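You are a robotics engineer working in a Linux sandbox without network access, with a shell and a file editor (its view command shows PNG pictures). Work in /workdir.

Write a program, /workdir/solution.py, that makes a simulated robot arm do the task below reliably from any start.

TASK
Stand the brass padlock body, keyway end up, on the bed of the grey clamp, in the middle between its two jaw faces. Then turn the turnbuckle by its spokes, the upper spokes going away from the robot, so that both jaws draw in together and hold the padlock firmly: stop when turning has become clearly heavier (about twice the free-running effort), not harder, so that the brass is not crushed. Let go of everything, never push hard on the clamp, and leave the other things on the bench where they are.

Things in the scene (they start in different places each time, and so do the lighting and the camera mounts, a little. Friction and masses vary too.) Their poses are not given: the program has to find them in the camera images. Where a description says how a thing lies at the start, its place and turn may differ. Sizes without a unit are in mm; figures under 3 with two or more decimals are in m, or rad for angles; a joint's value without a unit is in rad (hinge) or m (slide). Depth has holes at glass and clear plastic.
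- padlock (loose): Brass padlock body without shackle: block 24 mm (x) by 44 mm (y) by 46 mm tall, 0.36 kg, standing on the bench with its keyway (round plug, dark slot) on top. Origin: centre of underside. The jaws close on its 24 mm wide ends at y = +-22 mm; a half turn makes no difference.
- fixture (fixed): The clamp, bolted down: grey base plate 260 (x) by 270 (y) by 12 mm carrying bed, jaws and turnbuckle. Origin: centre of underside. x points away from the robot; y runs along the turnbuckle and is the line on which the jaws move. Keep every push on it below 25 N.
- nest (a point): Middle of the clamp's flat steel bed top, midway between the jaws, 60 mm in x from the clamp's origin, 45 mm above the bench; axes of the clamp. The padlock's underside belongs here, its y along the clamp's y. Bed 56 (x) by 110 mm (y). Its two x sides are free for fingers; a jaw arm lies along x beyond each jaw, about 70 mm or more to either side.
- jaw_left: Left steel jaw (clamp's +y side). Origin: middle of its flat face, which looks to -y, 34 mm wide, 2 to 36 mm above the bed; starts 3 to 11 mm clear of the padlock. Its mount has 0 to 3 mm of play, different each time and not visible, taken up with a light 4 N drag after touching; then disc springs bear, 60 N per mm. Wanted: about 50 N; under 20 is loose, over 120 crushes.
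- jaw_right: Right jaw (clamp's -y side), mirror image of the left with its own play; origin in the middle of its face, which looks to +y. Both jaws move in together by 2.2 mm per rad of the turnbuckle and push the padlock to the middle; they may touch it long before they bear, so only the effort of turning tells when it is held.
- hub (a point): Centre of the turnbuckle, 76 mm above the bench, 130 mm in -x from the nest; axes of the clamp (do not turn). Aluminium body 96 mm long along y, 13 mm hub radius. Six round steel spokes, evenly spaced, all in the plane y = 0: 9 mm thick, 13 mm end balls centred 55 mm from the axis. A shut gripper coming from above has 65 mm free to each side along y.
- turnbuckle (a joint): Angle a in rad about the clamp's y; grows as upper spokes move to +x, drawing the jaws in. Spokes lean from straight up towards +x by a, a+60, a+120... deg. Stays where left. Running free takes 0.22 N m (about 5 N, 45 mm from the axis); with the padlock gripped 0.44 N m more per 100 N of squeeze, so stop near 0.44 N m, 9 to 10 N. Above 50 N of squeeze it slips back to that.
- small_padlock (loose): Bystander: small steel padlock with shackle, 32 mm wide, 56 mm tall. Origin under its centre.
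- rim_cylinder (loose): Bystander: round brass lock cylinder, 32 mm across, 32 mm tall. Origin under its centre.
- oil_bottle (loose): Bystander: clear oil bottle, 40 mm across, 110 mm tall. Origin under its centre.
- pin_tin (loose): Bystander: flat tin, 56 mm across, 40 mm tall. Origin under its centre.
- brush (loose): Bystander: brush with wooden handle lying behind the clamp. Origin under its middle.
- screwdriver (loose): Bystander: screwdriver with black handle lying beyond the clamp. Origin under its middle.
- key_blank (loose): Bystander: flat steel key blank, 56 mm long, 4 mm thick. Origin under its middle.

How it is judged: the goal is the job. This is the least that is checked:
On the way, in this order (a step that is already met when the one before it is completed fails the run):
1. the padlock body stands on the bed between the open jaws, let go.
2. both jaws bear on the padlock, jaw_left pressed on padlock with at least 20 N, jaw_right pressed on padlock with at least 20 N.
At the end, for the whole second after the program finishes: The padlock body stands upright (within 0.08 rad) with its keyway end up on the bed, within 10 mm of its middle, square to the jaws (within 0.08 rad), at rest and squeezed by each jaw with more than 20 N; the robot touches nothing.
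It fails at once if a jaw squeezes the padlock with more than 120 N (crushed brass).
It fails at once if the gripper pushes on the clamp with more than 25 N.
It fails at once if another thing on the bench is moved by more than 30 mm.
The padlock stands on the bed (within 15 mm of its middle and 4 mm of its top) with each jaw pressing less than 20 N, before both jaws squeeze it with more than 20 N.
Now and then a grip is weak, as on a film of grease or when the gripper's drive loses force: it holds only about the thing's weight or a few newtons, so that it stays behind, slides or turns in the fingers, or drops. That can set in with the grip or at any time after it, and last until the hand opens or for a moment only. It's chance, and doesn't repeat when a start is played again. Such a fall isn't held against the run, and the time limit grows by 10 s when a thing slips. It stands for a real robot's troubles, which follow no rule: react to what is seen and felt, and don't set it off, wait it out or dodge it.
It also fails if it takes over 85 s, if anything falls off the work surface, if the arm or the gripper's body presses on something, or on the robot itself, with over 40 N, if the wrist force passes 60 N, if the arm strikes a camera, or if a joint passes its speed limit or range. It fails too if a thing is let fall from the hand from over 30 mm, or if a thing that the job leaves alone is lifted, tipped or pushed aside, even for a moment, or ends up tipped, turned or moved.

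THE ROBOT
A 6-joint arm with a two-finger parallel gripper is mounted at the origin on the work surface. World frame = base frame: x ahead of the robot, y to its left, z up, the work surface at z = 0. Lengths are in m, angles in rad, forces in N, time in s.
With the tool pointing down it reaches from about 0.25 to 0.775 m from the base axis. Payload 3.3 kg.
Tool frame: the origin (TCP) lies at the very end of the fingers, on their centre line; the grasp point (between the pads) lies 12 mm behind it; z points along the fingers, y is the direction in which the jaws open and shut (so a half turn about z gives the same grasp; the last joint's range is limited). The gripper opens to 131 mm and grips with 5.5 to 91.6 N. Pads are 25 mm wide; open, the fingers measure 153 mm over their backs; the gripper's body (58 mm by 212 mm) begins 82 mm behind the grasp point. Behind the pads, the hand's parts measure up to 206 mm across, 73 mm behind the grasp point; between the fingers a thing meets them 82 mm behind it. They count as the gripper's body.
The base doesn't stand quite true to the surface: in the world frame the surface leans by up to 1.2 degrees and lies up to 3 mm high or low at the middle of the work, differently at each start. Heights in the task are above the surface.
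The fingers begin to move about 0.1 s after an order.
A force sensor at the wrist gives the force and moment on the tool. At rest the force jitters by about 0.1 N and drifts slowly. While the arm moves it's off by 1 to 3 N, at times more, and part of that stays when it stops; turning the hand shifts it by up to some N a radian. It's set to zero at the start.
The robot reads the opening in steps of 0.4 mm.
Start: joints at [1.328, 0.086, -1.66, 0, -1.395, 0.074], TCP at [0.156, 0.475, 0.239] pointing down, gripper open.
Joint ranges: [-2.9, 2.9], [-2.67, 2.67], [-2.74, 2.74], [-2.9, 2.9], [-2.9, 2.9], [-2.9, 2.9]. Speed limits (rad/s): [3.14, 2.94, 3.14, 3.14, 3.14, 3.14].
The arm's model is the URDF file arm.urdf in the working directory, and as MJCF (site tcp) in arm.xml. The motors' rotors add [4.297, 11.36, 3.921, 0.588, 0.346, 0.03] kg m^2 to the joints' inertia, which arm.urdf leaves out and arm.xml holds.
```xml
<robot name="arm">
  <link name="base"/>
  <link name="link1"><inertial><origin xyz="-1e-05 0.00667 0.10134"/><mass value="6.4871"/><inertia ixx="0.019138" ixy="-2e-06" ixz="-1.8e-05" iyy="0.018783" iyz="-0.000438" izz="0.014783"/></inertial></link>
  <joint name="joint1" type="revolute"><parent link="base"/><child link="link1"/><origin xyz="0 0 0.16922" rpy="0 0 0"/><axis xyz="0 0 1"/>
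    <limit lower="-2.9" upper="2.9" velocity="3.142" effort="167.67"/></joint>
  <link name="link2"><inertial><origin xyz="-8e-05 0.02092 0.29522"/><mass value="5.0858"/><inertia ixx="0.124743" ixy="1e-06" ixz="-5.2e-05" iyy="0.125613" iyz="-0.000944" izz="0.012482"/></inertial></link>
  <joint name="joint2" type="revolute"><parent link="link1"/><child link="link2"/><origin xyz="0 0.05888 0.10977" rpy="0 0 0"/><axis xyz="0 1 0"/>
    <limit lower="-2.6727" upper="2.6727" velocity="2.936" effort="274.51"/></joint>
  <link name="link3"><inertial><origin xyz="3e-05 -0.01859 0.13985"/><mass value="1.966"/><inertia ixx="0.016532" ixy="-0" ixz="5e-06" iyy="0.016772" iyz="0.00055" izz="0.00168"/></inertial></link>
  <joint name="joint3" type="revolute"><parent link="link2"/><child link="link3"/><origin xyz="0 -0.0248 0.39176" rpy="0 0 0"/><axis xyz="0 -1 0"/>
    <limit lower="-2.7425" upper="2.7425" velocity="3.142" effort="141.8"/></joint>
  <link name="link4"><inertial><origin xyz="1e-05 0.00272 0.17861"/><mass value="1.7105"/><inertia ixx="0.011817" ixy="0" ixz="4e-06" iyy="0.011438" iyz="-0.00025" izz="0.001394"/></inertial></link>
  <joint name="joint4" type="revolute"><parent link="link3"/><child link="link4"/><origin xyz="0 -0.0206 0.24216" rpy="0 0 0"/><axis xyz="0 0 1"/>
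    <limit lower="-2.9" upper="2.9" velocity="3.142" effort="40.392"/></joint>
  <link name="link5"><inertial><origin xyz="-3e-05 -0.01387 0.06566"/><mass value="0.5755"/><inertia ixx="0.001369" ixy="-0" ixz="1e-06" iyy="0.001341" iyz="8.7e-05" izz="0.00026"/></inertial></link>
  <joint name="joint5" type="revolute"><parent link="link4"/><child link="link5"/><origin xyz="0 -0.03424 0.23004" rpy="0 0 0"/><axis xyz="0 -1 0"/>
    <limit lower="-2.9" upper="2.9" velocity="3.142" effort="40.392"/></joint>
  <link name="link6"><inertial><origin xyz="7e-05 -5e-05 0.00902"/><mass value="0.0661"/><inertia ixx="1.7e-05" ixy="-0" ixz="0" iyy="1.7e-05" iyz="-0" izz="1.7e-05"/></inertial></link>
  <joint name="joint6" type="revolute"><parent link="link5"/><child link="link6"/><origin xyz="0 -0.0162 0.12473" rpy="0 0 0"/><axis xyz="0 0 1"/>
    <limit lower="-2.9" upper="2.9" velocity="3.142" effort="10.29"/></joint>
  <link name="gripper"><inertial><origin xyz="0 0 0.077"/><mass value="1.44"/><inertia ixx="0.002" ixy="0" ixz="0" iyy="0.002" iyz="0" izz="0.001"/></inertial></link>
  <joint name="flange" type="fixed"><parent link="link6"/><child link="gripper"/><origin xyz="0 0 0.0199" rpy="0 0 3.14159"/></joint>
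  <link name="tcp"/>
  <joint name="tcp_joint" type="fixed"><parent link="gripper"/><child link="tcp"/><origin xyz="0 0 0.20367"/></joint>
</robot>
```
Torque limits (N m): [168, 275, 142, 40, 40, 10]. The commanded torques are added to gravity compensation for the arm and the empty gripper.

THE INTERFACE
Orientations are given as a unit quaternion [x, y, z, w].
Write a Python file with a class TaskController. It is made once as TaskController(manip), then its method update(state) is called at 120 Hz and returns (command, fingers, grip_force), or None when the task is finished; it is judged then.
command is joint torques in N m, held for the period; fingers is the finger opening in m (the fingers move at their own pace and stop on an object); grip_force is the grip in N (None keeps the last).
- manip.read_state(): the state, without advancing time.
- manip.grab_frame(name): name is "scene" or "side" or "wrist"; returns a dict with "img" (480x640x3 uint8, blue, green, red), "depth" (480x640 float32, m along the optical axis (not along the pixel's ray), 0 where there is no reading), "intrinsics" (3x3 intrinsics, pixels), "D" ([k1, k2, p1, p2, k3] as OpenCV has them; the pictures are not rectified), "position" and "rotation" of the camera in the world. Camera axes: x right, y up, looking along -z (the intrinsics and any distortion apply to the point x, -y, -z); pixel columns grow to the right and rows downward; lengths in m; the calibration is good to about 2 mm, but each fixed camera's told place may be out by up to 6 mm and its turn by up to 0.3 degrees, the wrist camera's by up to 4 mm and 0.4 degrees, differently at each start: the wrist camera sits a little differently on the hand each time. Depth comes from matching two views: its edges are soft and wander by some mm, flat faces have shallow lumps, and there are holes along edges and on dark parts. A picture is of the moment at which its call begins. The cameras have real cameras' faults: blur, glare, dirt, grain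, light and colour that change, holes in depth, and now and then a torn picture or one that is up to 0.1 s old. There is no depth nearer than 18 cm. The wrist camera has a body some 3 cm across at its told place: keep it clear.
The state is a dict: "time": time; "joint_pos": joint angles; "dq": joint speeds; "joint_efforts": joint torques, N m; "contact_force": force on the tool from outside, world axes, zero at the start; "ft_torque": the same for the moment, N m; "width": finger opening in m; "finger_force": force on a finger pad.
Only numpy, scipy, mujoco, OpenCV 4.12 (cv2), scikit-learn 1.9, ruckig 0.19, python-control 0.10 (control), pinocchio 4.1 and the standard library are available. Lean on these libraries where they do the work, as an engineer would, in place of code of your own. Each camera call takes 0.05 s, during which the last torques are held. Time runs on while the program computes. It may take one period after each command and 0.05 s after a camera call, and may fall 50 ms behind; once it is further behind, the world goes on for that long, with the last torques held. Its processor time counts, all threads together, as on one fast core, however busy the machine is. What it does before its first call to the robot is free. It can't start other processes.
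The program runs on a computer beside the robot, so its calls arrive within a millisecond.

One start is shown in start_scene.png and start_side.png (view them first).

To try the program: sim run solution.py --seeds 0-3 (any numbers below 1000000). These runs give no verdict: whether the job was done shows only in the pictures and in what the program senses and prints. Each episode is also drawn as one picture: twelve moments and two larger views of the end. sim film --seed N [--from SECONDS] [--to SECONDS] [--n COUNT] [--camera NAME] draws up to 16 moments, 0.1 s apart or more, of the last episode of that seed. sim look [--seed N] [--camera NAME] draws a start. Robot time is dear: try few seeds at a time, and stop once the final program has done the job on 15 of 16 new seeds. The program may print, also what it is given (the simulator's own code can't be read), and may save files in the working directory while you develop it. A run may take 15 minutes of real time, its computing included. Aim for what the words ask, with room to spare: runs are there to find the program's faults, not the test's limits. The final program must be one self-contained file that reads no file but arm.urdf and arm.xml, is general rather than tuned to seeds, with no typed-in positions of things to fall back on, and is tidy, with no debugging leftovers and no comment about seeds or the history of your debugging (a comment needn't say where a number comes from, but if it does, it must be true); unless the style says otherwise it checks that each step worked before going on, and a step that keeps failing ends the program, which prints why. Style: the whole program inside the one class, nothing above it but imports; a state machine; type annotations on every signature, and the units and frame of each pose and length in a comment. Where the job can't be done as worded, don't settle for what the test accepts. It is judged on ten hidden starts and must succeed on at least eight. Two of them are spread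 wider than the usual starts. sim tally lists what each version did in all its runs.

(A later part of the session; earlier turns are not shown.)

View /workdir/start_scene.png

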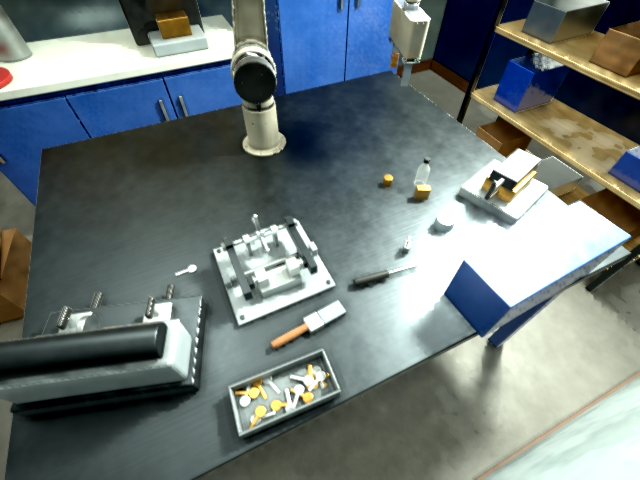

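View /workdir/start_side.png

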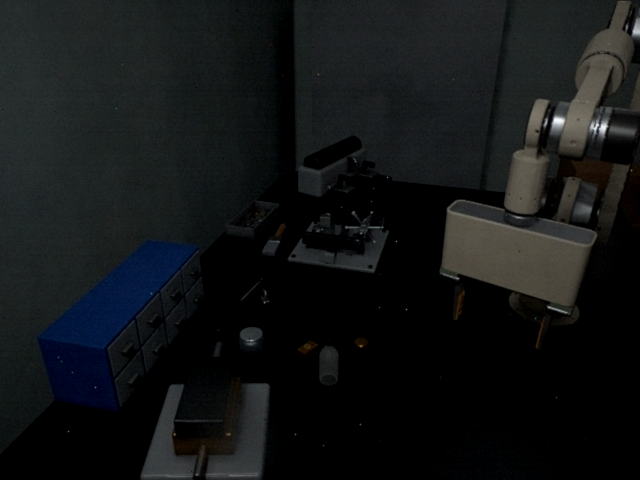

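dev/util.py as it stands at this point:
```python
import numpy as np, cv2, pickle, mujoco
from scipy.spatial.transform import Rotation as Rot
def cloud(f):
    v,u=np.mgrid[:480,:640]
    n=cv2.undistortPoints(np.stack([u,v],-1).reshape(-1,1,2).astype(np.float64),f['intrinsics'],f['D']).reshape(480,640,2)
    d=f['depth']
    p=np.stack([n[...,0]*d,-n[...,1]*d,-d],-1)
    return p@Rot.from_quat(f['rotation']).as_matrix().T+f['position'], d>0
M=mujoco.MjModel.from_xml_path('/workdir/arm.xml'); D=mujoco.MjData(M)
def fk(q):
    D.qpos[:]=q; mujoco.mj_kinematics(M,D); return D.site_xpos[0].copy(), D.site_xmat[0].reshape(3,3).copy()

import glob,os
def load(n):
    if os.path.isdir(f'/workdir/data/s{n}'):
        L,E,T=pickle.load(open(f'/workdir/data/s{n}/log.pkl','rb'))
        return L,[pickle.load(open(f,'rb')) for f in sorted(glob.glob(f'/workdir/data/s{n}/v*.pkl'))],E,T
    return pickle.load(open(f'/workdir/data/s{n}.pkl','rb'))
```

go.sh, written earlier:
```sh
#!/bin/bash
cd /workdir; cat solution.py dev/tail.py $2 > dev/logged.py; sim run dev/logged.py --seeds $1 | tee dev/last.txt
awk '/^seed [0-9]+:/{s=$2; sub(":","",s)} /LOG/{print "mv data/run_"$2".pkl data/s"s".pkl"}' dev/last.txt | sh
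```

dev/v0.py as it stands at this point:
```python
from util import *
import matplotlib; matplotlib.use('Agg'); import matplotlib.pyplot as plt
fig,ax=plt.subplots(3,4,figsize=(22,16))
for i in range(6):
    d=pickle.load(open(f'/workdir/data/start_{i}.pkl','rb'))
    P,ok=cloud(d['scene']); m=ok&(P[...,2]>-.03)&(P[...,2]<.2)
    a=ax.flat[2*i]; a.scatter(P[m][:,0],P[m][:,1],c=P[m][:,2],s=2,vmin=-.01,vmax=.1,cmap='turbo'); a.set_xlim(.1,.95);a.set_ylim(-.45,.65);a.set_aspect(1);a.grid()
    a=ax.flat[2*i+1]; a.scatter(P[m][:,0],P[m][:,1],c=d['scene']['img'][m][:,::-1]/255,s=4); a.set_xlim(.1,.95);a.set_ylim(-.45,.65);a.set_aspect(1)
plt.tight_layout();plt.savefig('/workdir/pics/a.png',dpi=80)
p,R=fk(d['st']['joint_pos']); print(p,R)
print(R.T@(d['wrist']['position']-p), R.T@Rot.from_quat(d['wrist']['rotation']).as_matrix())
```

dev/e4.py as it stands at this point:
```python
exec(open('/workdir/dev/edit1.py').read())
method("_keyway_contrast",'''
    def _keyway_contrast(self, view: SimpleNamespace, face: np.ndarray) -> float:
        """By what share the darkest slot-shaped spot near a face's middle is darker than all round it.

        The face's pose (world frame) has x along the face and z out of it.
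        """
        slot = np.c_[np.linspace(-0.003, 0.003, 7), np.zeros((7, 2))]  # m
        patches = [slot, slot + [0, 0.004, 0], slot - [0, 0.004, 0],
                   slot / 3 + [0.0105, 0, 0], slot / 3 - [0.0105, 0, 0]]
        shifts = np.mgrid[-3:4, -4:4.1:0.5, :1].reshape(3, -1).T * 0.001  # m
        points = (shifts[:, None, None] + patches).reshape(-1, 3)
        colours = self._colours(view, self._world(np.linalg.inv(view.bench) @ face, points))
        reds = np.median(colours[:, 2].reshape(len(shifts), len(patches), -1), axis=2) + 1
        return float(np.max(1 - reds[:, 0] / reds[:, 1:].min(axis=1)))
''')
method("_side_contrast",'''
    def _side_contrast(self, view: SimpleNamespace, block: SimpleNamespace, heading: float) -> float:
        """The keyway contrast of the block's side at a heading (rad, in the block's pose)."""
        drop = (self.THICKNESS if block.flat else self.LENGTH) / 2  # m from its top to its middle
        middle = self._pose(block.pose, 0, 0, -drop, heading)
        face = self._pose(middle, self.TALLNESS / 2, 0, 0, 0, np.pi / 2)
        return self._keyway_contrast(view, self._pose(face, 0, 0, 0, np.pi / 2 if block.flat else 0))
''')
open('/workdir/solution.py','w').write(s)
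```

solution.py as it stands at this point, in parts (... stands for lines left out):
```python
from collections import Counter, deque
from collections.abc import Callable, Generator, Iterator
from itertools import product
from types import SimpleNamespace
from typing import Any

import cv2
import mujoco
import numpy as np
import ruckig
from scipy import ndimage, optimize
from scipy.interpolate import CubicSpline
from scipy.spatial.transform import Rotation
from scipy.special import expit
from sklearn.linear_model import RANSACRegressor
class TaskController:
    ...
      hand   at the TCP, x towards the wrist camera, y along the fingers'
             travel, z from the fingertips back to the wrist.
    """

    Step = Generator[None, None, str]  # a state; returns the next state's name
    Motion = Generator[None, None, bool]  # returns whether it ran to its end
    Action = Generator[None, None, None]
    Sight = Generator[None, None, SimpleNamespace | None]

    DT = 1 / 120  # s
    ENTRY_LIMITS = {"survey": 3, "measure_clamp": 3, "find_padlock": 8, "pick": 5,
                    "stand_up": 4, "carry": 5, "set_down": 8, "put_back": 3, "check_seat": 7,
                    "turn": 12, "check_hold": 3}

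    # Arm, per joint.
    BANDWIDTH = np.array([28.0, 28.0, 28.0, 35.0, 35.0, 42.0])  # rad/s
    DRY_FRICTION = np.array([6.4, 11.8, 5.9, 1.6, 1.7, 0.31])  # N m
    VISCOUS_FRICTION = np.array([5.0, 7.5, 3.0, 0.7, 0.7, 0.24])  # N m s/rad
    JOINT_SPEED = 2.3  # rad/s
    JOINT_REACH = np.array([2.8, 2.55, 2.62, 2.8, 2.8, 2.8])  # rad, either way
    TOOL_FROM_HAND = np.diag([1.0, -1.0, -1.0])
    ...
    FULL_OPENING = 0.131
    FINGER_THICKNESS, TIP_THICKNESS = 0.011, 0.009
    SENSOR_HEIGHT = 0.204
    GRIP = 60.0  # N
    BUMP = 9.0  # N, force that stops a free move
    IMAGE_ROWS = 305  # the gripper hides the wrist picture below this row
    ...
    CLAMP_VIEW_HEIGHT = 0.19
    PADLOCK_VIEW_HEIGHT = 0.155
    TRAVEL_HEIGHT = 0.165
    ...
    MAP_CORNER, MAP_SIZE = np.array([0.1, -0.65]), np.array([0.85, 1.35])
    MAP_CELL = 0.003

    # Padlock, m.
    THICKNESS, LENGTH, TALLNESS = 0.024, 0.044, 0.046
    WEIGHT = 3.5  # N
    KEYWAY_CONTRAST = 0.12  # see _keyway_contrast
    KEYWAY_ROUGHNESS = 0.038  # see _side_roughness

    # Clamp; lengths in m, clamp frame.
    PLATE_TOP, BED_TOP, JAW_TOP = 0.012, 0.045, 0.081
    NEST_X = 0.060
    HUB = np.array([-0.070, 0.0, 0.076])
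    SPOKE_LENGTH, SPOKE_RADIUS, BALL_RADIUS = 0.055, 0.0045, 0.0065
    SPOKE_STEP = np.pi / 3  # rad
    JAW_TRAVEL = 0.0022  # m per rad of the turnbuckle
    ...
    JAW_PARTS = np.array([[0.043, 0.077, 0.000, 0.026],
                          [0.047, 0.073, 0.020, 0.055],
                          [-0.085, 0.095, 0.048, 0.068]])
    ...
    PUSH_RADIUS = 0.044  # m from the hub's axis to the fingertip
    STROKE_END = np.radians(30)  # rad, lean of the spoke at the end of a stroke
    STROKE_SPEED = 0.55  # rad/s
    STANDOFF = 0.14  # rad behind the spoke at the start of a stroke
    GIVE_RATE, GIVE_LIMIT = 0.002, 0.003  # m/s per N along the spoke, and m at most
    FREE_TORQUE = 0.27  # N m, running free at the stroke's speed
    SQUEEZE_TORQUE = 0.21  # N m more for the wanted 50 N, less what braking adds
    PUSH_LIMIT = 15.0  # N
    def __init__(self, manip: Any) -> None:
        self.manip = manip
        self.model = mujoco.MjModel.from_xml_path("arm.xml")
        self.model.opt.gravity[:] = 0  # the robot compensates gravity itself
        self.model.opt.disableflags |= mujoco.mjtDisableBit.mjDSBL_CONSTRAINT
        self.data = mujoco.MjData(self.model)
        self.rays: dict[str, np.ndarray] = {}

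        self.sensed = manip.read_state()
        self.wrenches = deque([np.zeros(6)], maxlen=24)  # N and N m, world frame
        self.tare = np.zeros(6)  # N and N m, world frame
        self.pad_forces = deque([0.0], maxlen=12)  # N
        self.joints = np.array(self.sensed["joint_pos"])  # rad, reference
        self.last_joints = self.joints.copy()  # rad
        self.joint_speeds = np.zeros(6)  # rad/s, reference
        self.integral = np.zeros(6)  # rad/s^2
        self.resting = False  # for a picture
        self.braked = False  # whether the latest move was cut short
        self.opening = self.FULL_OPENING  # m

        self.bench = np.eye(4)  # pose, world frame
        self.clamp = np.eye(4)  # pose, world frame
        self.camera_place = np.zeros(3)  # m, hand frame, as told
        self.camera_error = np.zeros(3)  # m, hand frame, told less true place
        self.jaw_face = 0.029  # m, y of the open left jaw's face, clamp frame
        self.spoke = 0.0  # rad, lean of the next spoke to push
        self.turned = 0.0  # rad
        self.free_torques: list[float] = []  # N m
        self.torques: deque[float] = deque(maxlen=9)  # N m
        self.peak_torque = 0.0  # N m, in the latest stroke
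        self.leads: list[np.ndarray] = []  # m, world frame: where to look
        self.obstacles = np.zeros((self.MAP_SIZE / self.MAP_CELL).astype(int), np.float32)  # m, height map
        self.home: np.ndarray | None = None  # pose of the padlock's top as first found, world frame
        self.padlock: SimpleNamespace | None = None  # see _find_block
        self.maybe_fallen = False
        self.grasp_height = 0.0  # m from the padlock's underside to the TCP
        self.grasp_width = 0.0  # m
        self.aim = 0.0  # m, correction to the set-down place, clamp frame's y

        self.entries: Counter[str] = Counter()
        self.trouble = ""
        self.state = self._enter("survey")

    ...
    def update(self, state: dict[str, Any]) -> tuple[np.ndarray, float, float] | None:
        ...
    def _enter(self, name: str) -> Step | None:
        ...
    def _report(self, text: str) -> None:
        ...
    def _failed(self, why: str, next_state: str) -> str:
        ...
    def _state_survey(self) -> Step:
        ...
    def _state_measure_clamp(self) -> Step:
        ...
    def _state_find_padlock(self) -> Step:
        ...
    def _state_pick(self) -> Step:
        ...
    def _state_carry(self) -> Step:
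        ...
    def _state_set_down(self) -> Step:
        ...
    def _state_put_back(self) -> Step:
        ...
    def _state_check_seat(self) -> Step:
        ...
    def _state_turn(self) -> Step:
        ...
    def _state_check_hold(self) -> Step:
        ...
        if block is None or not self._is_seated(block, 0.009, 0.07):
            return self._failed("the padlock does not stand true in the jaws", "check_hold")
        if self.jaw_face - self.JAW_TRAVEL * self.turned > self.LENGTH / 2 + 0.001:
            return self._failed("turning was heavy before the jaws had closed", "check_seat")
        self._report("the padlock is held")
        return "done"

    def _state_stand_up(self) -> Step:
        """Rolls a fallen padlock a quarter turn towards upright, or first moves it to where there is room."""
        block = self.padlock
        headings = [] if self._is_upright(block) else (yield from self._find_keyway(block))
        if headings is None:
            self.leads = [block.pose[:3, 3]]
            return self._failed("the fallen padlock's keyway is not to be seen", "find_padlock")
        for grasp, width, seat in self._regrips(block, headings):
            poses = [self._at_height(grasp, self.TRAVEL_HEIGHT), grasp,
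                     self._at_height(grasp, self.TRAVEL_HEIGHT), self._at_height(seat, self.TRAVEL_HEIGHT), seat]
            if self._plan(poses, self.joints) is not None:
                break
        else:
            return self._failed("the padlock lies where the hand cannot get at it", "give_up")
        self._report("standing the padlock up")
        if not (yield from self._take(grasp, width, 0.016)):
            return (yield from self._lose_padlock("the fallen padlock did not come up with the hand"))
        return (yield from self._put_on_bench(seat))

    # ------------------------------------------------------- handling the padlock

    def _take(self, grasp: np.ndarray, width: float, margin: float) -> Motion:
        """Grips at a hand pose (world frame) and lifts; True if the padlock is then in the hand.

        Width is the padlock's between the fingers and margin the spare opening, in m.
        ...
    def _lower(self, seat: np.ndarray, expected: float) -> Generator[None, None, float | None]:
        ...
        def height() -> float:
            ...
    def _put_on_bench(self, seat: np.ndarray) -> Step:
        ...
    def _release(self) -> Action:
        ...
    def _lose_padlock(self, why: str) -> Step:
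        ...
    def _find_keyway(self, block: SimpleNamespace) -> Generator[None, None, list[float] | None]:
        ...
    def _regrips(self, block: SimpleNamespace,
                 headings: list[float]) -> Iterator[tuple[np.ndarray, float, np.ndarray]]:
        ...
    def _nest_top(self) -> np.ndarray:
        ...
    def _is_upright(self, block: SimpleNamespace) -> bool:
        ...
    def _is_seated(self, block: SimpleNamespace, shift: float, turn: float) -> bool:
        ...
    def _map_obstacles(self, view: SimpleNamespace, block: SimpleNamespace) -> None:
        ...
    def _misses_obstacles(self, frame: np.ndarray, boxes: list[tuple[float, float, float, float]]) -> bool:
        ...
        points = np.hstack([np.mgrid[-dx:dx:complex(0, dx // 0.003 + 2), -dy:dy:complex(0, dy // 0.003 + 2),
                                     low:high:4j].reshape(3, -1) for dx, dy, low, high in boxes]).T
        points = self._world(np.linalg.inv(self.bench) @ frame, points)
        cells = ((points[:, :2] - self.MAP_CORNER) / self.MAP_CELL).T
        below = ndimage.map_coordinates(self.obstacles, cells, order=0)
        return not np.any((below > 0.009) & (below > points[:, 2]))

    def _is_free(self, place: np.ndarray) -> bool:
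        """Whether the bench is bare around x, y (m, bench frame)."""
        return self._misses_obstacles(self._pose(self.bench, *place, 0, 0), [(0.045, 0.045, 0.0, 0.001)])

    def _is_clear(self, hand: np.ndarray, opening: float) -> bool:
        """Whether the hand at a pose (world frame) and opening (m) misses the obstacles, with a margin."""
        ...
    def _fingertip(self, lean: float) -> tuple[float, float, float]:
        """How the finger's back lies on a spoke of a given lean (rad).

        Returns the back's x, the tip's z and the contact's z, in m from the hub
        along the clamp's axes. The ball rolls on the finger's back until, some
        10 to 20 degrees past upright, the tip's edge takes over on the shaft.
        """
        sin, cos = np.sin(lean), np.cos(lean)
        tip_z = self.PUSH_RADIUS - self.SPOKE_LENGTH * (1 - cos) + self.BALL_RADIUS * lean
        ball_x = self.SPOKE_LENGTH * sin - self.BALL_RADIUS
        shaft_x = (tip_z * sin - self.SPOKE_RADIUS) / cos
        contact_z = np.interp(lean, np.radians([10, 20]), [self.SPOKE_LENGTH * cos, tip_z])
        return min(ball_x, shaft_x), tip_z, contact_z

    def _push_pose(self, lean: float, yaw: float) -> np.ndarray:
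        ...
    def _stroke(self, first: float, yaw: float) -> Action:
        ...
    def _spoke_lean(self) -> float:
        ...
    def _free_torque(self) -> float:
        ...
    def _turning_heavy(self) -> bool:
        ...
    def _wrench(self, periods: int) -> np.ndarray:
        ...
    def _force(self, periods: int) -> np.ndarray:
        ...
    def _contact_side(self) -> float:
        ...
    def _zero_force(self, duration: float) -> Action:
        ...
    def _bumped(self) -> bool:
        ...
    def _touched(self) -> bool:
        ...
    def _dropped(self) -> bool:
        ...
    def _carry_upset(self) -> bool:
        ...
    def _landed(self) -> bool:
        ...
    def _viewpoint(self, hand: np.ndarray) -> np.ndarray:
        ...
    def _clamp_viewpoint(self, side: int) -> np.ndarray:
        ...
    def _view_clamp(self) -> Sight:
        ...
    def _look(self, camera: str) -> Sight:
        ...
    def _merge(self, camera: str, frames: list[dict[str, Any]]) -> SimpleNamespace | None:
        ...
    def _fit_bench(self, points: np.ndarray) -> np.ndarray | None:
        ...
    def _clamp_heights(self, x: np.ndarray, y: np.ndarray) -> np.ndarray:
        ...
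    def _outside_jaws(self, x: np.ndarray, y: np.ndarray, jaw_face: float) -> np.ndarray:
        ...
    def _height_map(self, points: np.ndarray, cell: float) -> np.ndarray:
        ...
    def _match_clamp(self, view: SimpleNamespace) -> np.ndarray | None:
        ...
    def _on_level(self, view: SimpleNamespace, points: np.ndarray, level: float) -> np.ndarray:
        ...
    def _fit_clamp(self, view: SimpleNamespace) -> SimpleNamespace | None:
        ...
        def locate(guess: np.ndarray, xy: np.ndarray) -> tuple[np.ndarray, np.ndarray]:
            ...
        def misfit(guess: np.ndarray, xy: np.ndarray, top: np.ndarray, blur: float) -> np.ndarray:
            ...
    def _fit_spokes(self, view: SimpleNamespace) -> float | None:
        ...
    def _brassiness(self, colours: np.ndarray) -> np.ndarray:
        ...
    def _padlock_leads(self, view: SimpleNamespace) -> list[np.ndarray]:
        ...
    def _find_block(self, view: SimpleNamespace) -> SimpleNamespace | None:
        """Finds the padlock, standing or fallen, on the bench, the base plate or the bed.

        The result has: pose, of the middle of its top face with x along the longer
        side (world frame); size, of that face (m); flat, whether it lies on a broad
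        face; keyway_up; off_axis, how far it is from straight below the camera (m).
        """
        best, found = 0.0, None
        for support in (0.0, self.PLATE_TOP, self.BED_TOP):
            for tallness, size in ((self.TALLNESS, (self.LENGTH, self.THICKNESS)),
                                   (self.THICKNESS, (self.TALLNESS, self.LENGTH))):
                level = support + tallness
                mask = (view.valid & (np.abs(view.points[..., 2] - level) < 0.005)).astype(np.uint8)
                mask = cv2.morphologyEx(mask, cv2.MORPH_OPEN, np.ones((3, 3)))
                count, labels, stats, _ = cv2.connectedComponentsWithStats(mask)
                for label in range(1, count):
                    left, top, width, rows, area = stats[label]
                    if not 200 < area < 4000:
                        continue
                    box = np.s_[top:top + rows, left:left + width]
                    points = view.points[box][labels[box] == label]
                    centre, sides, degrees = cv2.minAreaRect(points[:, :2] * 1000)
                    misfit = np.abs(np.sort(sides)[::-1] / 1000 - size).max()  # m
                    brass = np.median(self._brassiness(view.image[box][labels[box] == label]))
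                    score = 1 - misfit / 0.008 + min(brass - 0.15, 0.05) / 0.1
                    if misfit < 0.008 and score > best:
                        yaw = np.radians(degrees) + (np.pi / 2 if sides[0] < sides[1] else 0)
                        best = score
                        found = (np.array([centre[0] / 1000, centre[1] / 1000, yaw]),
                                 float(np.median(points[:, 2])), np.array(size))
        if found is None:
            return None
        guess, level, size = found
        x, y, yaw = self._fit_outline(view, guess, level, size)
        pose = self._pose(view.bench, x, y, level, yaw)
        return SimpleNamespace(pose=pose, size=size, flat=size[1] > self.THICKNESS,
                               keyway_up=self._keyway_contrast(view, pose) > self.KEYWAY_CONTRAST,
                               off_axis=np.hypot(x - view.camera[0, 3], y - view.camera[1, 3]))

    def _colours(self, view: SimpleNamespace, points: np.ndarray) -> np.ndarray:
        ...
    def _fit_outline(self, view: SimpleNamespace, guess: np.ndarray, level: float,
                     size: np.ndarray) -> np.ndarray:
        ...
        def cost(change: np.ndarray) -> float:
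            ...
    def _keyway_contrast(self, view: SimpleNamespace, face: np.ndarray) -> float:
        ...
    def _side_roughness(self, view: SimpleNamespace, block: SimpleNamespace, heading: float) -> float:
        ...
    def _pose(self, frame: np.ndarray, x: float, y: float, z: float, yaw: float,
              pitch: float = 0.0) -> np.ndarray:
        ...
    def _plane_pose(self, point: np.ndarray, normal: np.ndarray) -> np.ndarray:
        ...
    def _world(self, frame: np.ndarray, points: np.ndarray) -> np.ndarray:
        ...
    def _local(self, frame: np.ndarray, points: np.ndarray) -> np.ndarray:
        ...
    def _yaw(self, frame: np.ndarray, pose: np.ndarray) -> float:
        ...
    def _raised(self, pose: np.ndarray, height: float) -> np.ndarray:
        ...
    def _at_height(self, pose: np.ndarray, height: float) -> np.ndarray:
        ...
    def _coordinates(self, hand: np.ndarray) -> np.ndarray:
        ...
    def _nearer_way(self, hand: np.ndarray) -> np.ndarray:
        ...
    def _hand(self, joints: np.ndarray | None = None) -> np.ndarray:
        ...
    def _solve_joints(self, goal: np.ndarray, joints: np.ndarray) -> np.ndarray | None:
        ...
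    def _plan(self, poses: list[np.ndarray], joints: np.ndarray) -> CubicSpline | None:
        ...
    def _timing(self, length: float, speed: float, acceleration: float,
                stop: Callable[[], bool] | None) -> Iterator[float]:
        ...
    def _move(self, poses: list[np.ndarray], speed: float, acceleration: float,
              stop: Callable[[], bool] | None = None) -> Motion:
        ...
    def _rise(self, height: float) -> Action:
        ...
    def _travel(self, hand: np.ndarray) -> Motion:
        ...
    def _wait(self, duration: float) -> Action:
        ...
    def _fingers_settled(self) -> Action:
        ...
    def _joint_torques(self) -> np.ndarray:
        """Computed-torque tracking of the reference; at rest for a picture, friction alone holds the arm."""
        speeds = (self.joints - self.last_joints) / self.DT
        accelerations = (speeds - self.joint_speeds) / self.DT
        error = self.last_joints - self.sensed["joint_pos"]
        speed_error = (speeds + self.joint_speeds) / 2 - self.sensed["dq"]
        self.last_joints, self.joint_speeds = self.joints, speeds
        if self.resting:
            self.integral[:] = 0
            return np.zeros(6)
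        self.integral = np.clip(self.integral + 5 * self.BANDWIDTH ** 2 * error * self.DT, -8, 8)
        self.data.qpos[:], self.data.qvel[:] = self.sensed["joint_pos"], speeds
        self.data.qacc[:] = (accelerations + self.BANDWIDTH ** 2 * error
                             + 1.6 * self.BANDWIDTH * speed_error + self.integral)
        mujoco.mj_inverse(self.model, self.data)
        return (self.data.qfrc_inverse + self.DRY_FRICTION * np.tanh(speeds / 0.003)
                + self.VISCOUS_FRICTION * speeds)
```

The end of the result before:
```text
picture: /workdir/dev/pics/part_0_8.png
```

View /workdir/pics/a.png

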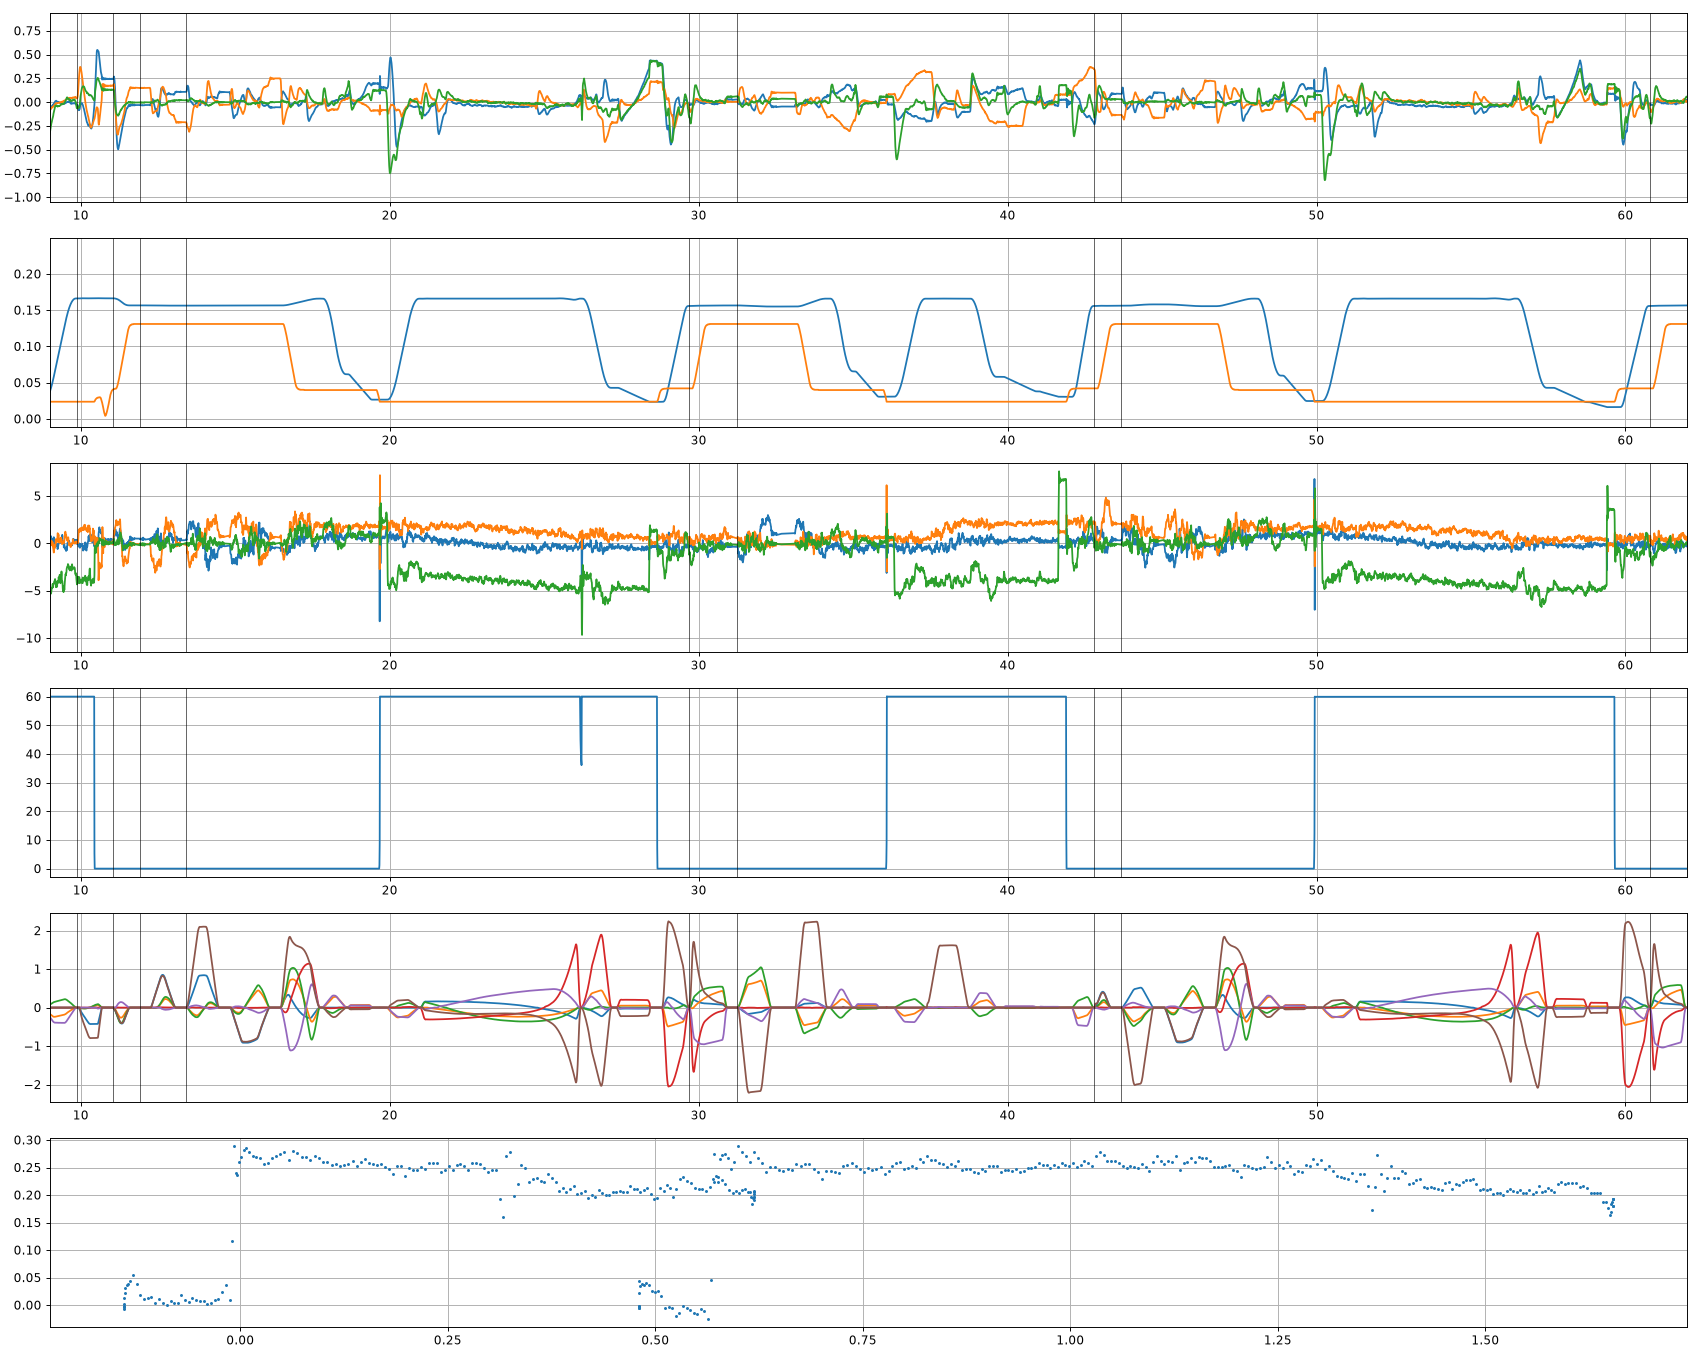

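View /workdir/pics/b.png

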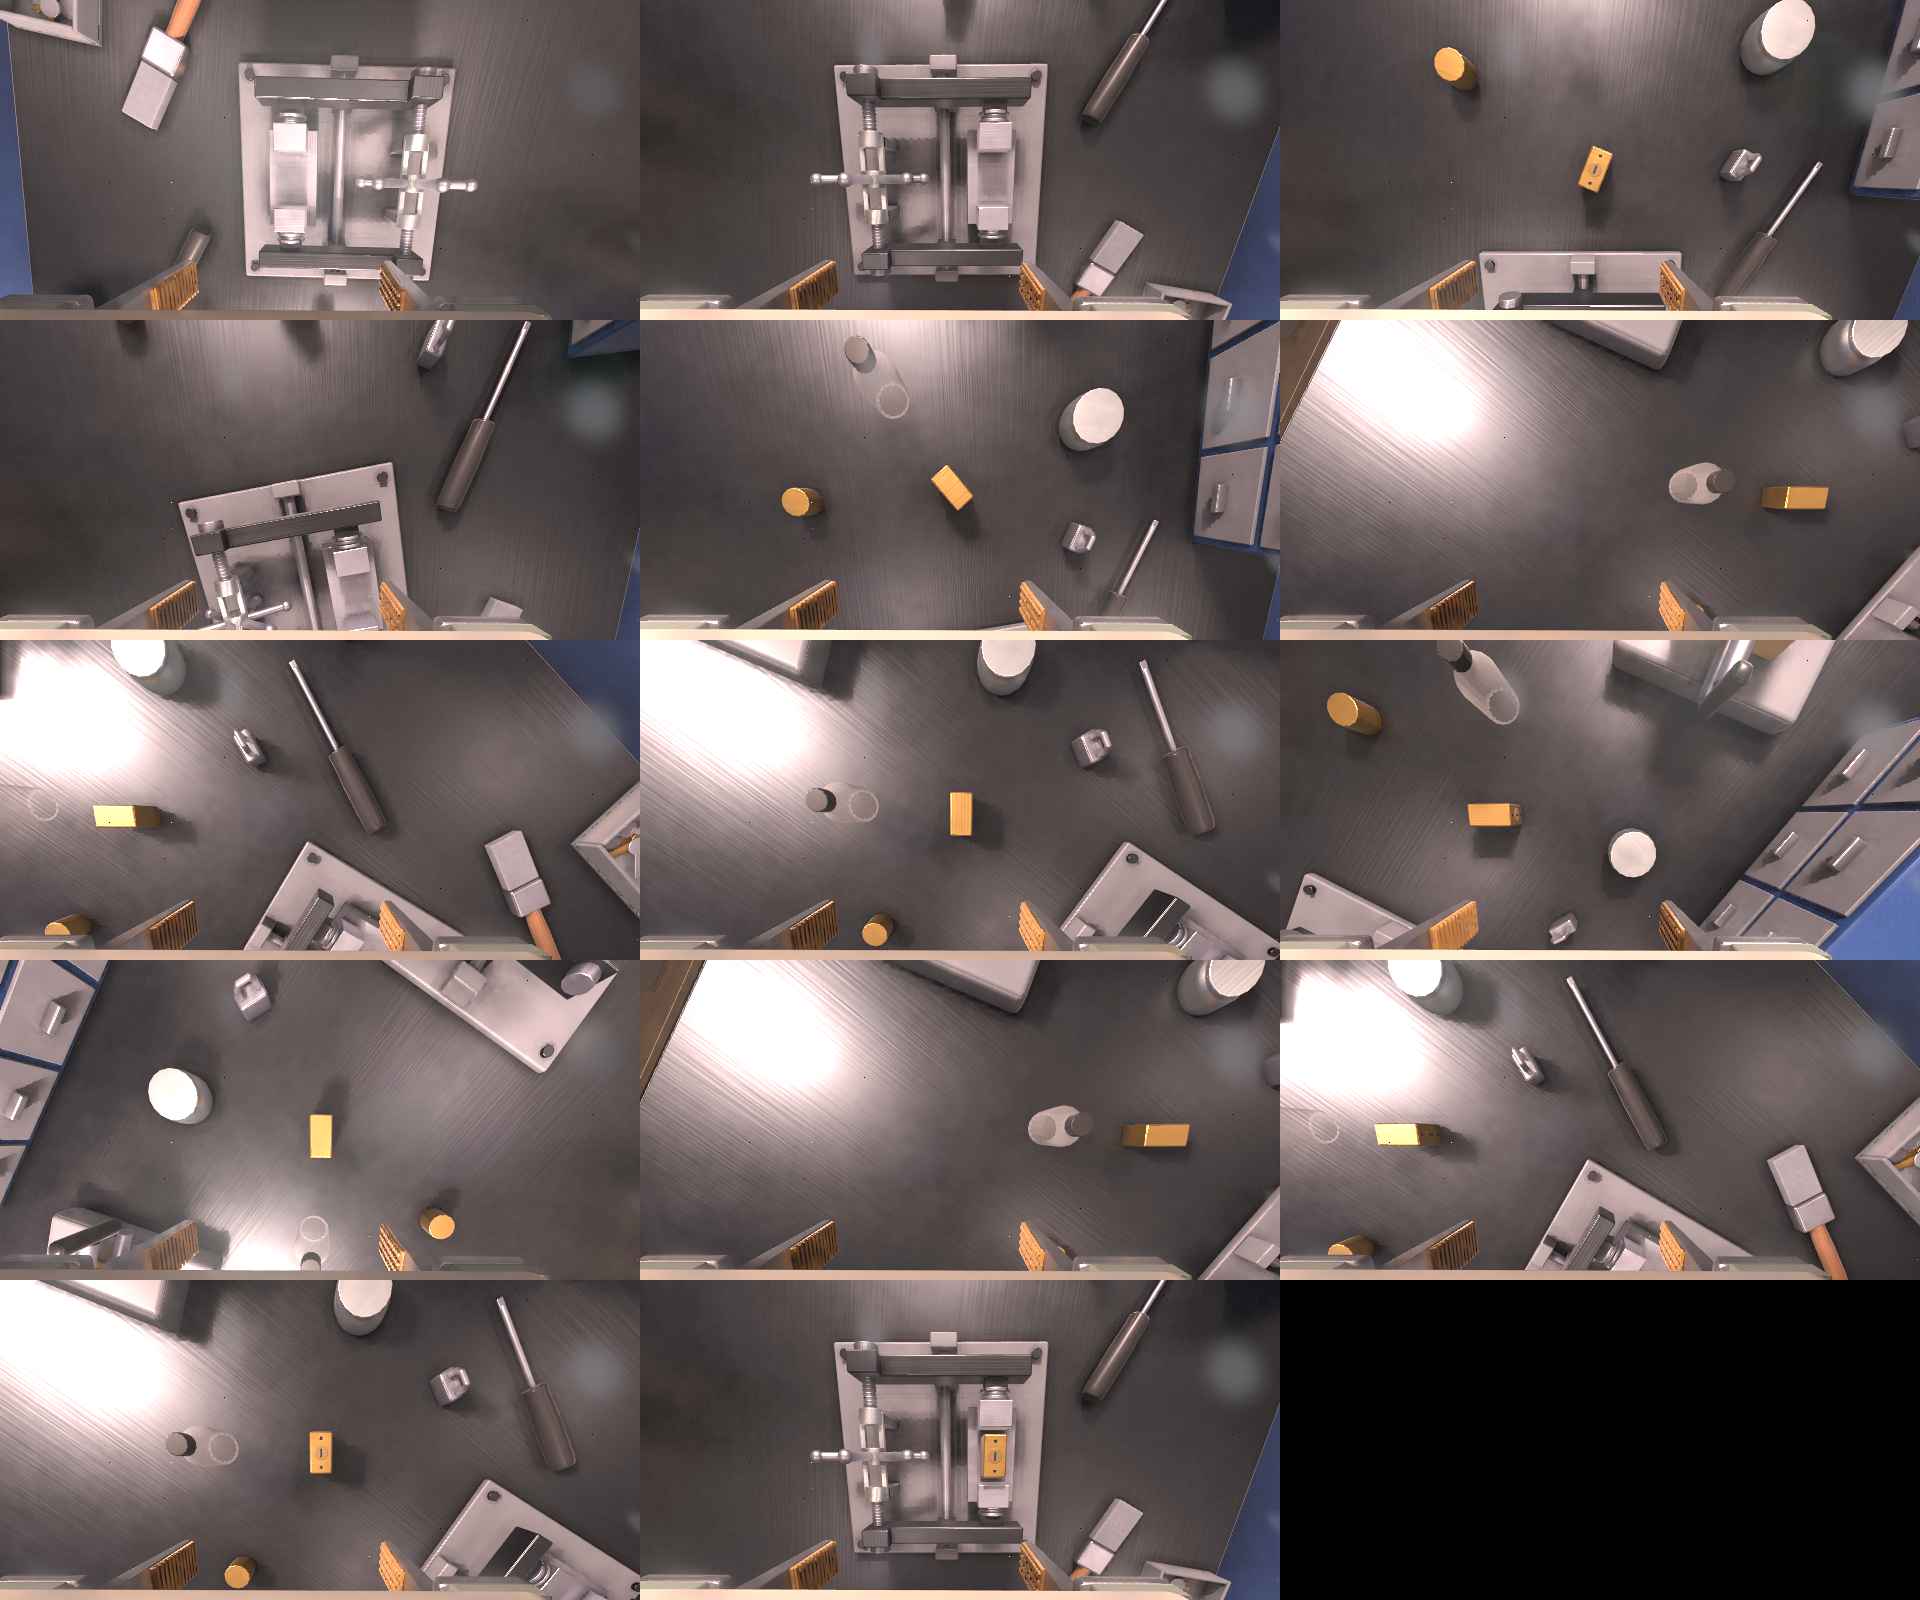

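```bash
cd /workdir; sed -i 's/if r is None or 83.5<st\[.time.\]<83.51:/if r is None or (st["time"]>80 and s.resting):/' dev/tail.py; grep -n "r is None" dev/tail.py; cat > dev/v8.py <<'E'
from util import *
import sys,matplotlib; matplotlib.use('Agg'); import matplotlib.pyplot as plt
fig,ax=plt.subplots(3,1,figsize=(16,15),sharex=True)
for sd in sys.argv[1:]:
    L,E,T=pickle.load(open(f'/workdir/data/s{sd}/log.pkl','rb'))
    if not T: continue
    T=np.array(T); tot=T[:,1]+T[:,2]; m=(tot<tot.max()-.6)&(T[:,3]>.1); T=T[m]
    a=T[:,1]; ft=T[:,4]*np.cos(a)-T[:,6]*np.sin(a); fr=T[:,4]*np.sin(a)+T[:,6]*np.cos(a)
    b=np.round(np.degrees(a)/2)*2; u=np.unique(b)
    for k,y in enumerate((T[:,3],ft,fr)): ax[k].plot(u,[np.median(y[b==i]) for i in u],label=sd)
for a in ax:a.grid();a.legend()
plt.tight_layout();plt.savefig('/workdir/pics/a.png',dpi=70)
E
cd dev; python v8.py 2 3 6 8 9; python - <<'E'
import pickle,numpy as np
L,E,T=pickle.load(open('/workdir/data/s8/log.pkl','rb'))
print(max(np.linalg.norm(l['contact_force']) for l in L), max(np.abs(l['dq']/[3.14,2.94,3.14,3.14,3.14,3.14]).max() for l in L), L[-1]['time'],L[-1]['tau'],L[-1]['dq'], min(abs(l['joint_pos'][4]) for l in L))
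E
```

View /workdir/pics/a.png

```text
30:        s.L.append(dict(st,qr=s.joints,tare=s.tare,open=s.opening,tau=np.zeros(6) if r is None else r[0]))
31:        if r is None or (st["time"]>80 and s.resting):
10.73660866918248 0.7144576602658633 83.5083 [ -2.05218899 -30.81926769  13.85773915   0.90850738  -2.91030764
  -0.12033765] [ 0.00074492 -0.03571624  0.02731276 -0.00105666 -0.06968414  0.0004463 ] 0.1922997231847472
```

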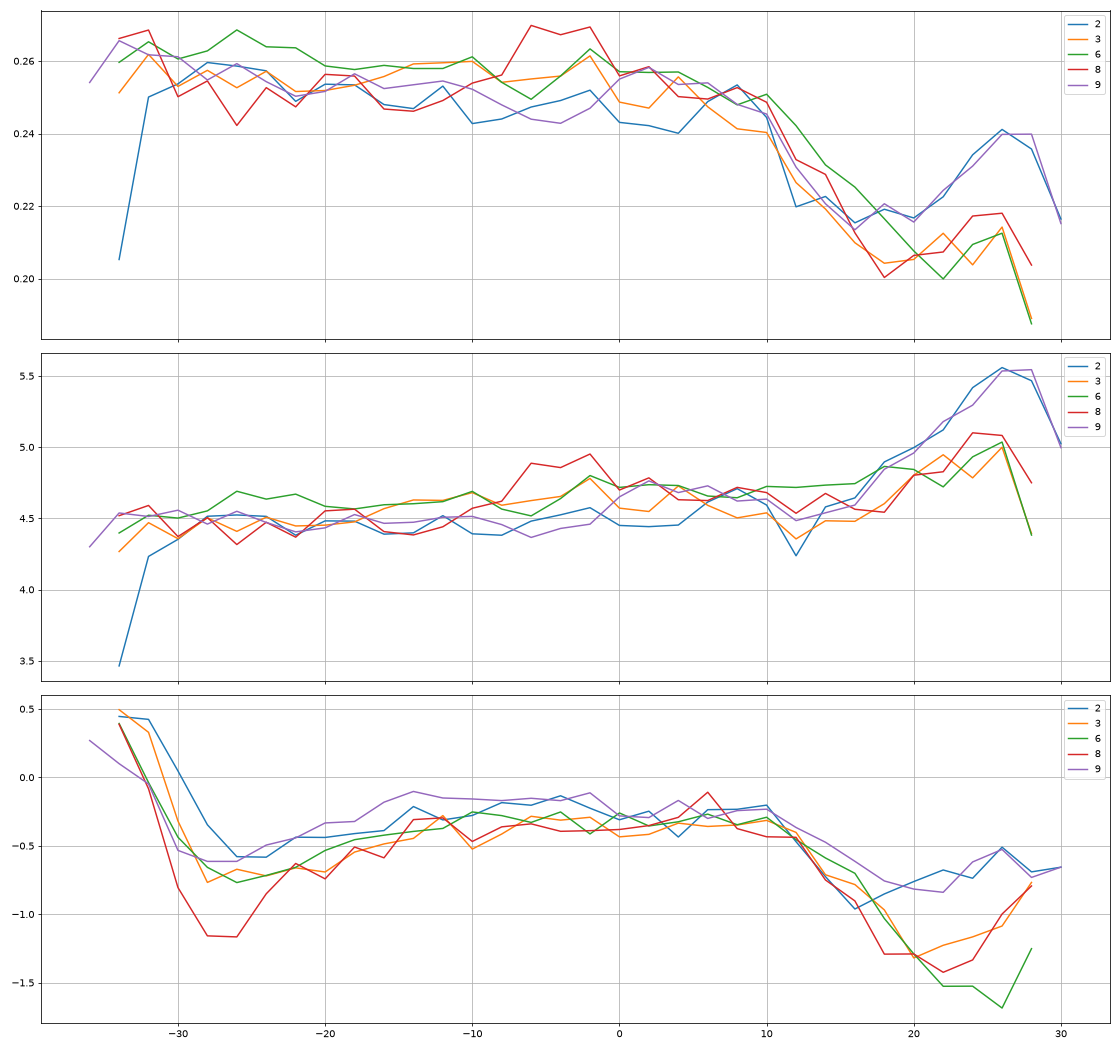

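```bash
cd /workdir; cat > dev/e7.py <<'E'
exec(open('/workdir/dev/edit1.py').read())
rep("KEYWAY_ROUGHNESS = 0.038","KEYWAY_ROUGHNESS = 0.032")
rep("from itertools import product","from itertools import islice, product")
rep("""The ball rolls on the finger's back until, some
        10 to 20 degrees past upright, the tip's edge takes over on the shaft.""","""The ball rolls on the finger's back until, some
        20 degrees past upright, the tip takes over on the shaft.""")
rep("np.interp(lean, np.radians([10, 20]), [self.SPOKE_LENGTH * cos, tip_z])","np.interp(lean, np.radians([16, 26]), [self.SPOKE_LENGTH * cos, tip_z + 0.0045])")
method("_state_stand_up",'''
    def _state_stand_up(self) -> Step:
        """Rolls a fallen padlock a quarter turn towards upright, or first moves it to where there is room."""
        block = self.padlock
        headings = [] if self._is_upright(block) else (yield from self._find_keyway(block))
        if headings is None:
            self.leads = [block.pose[:3, 3]]
            return self._failed("the fallen padlock's keyway is not to be seen", "find_padlock")
        self.resting = True
        yield
        regrip = self._quickest(self._rolls(block, headings)) or self._quickest(self._shifts(block, headings))
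        yield
        self.resting = False
        if regrip is None:
            return self._failed("the padlock lies where the hand cannot get at it", "give_up")
        grasp, width, seat = regrip
        if not (yield from self._take(grasp, width, 0.016)):
            return (yield from self._lose_padlock("the fallen padlock did not come up with the hand"))
        return (yield from self._put_on_bench(seat))
''')
method("_regrips",'''
    def _leaning_grasps(self, block: SimpleNamespace, headings: list[float]) -> list[tuple[np.ndarray, float]]:
        """Hand poses (world frame) and their pitches that lean 45 degrees towards headings (rad, block's pose)."""
        middles = [self._pose(block.pose, 0, 0, -block.tallness / 2, heading) for heading in headings]
        return [(self._pose(middle, -0.006, 0, 0.003, yaw, pitch), pitch)
                for middle in middles for yaw, pitch in ((0, np.pi / 4), (np.pi, -np.pi / 4))]

    def _seats(self, block: SimpleNamespace, grasp: np.ndarray, width: float, height: float,
               pitch: float) -> Iterator[np.ndarray]:
        """Clear hand poses (world frame) to put the block down from a grasp (world frame), the nearest first.

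        Width is what is gripped (m); height (m) and pitch (rad) are the hand's, bench frame.
        """
        if not self._is_clear(grasp, width + 0.016):
            return
        here, home = (self._local(self.bench, pose[:3, 3])[:2] for pose in (block.pose, self.home))
        shifts = sorted(product((0, -0.05, 0.05), repeat=2), key=np.linalg.norm)  # m
        places = filter(self._is_bare, [here, *(home + shifts)])  # m, bench frame
        for place, turn in product(places, np.radians([0, 45, -45, 90, -90, 135, -135, 180])):
            seat = self._pose(self.bench, *place, height, self._yaw(self.bench, grasp) + turn, pitch)
            if self._is_clear(seat, width + 0.024):
                yield seat

    def _rolls(self, block: SimpleNamespace, headings: list[float]) -> Iterator[Regrip]:
        """Regrips that bring the side at one of the headings (rad, block's pose) to the top.

        The hand grips leaning towards that side and lets go leaning the other way.
        """
        width = self.LENGTH if block.flat else self.THICKNESS  # m
        for grasp, pitch in self._leaning_grasps(block, headings):
            for seat in islice(self._seats(block, grasp, width, self.TALLNESS / 2 - 0.006, -pitch), 8):
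                yield grasp, width, seat

    def _shifts(self, block: SimpleNamespace, headings: list[float]) -> Iterator[Regrip]:
        """Regrips from above that move the block as it lies to where it can be rolled or picked."""
        depth = 0.014  # m from its top down to the TCP
        leaning = self._leaning_grasps(block, headings)
        for yaw, width in ((0, block.size[1]), (np.pi / 2, block.size[0])):
            grasp = self._nearer_way(self._pose(block.pose, 0, 0, -depth, yaw))
            for seat in self._seats(block, grasp, width, block.tallness - depth, 0.0):
                next_grasps = (seat @ np.linalg.inv(grasp) @ hand for hand, _ in leaning)
                if not leaning or any(0.38 < np.hypot(*self._pose(hand, 0, 0, 0.35, 0)[:2, 3]) < 0.72  # the wrist
                                      and self._is_clear(hand, block.size[1] + 0.03) for hand in next_grasps):
                    yield grasp, width, seat

    def _quickest(self, regrips: Iterator[Regrip]) -> Regrip | None:
        """Of the first regrips, the one within reach that needs the least joint travel."""
        least, best = np.inf, None
        for grasp, width, seat in islice(regrips, 24):
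            over_grasp, over_seat = (self._at_height(pose, self.TRAVEL_HEIGHT) for pose in (grasp, seat))
            path = self._plan([over_grasp, grasp, over_grasp, over_seat, seat], self.joints)
            travel = np.inf if path is None else np.abs(np.diff(path(path.x), axis=0)).max(axis=1).sum()  # rad
            if travel < least:
                least, best = travel, (grasp, width, seat)
        return best
''')
rep("def _is_free(","def _is_bare(")
rep("    Sight = Generator[None, None, SimpleNamespace | None]\n","    Sight = Generator[None, None, SimpleNamespace | None]\n    Regrip = tuple[np.ndarray, float, np.ndarray]  # grasp pose, width (m), set-down pose; world frame\n")
rep("float(np.median(points[:, 2])), np.array(size))","float(np.median(points[:, 2])), np.array(size), tallness)")
rep("guess, level, size = found","guess, level, size, tallness = found")
rep("SimpleNamespace(pose=pose, size=size, flat=size[1] > self.THICKNESS,","SimpleNamespace(pose=pose, size=size, tallness=tallness, flat=tallness == self.THICKNESS,")
rep("""size, of that face (m); flat, whether it lies on a broad
        face; keyway_up; off_axis, how far it is from straight below the camera (m).""","""size, of that face (m); tallness (m); flat, whether it
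        lies on a broad face; keyway_up; off_axis, how far it is from straight below
        the camera (m).""")
rep("self.resting = False  # for a picture","self.resting = False  # for a picture or a long computation")
rep("at rest for a picture, friction alone holds the arm","while resting, friction alone holds the arm")
rep("from collections import Counter","import gc\nfrom collections import Counter")
rep("        self.rays: dict[str, np.ndarray] = {}\n","        self.rays: dict[str, np.ndarray] = {}  # per camera and pixel, optical frame\n        gc.freeze()  # keeps garbage collection short enough for a control period\n")
open('/workdir/solution.py','w').write(s)
E
python dev/e7.py
cat > dev/miss.py <<'E'

_B2=TaskController
class TaskController(_B2):
    """test harness: a wrong first grasp position"""
    n=0
    def _state_pick(s):
        s.n+=1
        if s.n==1: s.padlock.pose=s._pose(s.padlock.pose,OFF,0,0,0)
        return (yield from super()._state_pick())
    def _contact_side(s):
        c=super()._contact_side(); print('   side moment',round(c,3),s._force(10).round(1),s.aim); return c
    def _state_turn(s):
        return 'done'
        yield
E
(cat dev/miss.py; echo OFF=.008) > dev/m1.py;(cat dev/miss.py; echo OFF=-.013) > dev/m2.py
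dev/go.sh 6 dev/m1.py; dev/go.sh 10 dev/m2.py; dev/go.sh 8 dev/drop.py
```

```text
seed 6: ran (40.96 s, 0.11 s of it while the program computed)
  peaks (forces smoothed over 0.04 s; joint_speed as a share of its limit): {'wrist_N': 6.87, 'joint_speed': 0.73}
  printed:
    LOG 19080334_9585
      4.9 s: clamp found, jaws 53.1 mm apart
       side moment -0.205 [-0.3  1.   6.3] 0.0
     16.0 s: the padlock met a jaw
       side moment -0.173 [-0.3  0.9  6.5] 0.0025
     17.3 s: the padlock met a jaw
       side moment -0.152 [-0.3  0.7  6.3] 0.005
     18.3 s: the padlock does not go between the jaws
     25.2 s: the padlock is out of the hand, to be gripped afresh
       block in clamp [ 1.1  0.6 -0.3] 0.1 key 0.5 err [-0.9 -0.8  0. ] spoke -0.5030209484256917 0.0
        survey@0.0 measure_clamp@0.3 find_padlock@4.9 pick@6.7 carry@10.5 set_down@13.0 set_down@16.0 set_down@17.3 put_back@18.3 find_padlock@25.2 pick@26.0 carry@29.9 set_down@32.3 check_seat@38.6 turn@39.5 done@39.5
seed 6 drawn, picture: /workdir/pics/film_26_6.png
1 run
seed 10: ran (39.78 s, 0.17 s of it while the program computed)
  peaks (forces smoothed over 0.04 s; joint_speed as a share of its limit): {'wrist_N': 9.92, 'joint_speed': 0.73}
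  printed:
    LOG 19140624_10462
      4.9 s: clamp found, jaws 54.9 mm apart
       side moment 0.2 [-0.9 -0.1  6. ] 0.0
     15.1 s: the padlock met a jaw
       side moment 0.23 [-0.7 -0.9  6.7] -0.0025
     16.4 s: the padlock met a jaw
       side moment 0.235 [-1.  -0.5  7. ] -0.005
     17.4 s: the padlock does not go between the jaws
     23.7 s: the padlock is out of the hand, to be gripped afresh
       block in clamp [ 0.7 -0.  -0.5] -0.0 key 0.51 err [-2.6  2.8  0. ] spoke 0.19765713692868658 0.0
        survey@0.0 measure_clamp@0.3 find_padlock@4.9 pick@6.3 carry@10.3 set_down@12.1 set_down@15.1 set_down@16.4 put_back@17.4 find_padlock@23.7 pick@25.2 carry@29.1 set_down@31.0 check_seat@37.4 turn@38.3 done@38.3
seed 10 drawn, picture: /workdir/pics/film_27_10.png
1 run
seed 8: ran (63.93 s, 0.3 s of it while the program computed)
  peaks (forces smoothed over 0.04 s; joint_speed as a share of its limit): {'wrist_N': 8.36, 'joint_speed': 0.73}
  printed:
    LOG 19197916_12221
      4.7 s: clamp found, jaws 55.3 mm apart
       found flat False top contrast 0.53 [0.533 0.202 0.046] 0.009
     11.0 s: the padlock slipped out on the way
     11.9 s: the padlock is not where it was looked for
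       found flat False top contrast 0.01 [0.587 0.249 0.044] 0.01
       side 0.0 0.007
       side 3.14 0.073
     26.5 s: the padlock is out of the hand, to be gripped afresh
       found flat False top contrast 0.49 [0.588 0.246 0.046] 0.004
       block in clamp [-1.6  0.1 -0.6] -1.0 key 0.48 err [-1.5  0.3 -0. ] spoke -0.1412574363490405 0.0
       found flat False top contrast 0.48 [ 0.599 -0.029  0.09 ] 0.034
     61.3 s: turned 4.00 rad; the effort rose from 0.24 to 0.46 N m
       block in clamp [-1.6  0.5 -0.6] 0.1 key 0.48 err [-1.5  0.3 -0. ] spoke -0.35949900577731886 -1.3766260421385788
       found flat False top contrast 0.48 [ 0.599 -0.028  0.09 ] 0.034
     62.5 s: the padlock is held
        survey@0.0 measure_clamp@0.3 find_padlock@4.7 pick@5.9 carry@9.8 find_padlock@11.0 find_padlock@11.9 stand_up@13.3 find_padlock@26.5 pick@27.5 carry@31.4 set_down@32.9 check_seat@39.3 turn@40.2 turn@44.3 turn@48.9 turn@53.6 turn@58.2 check_hold@61.3 done@62.5
seed 8 drawn, picture: /workdir/pics/film_28_8.png
1 run
```

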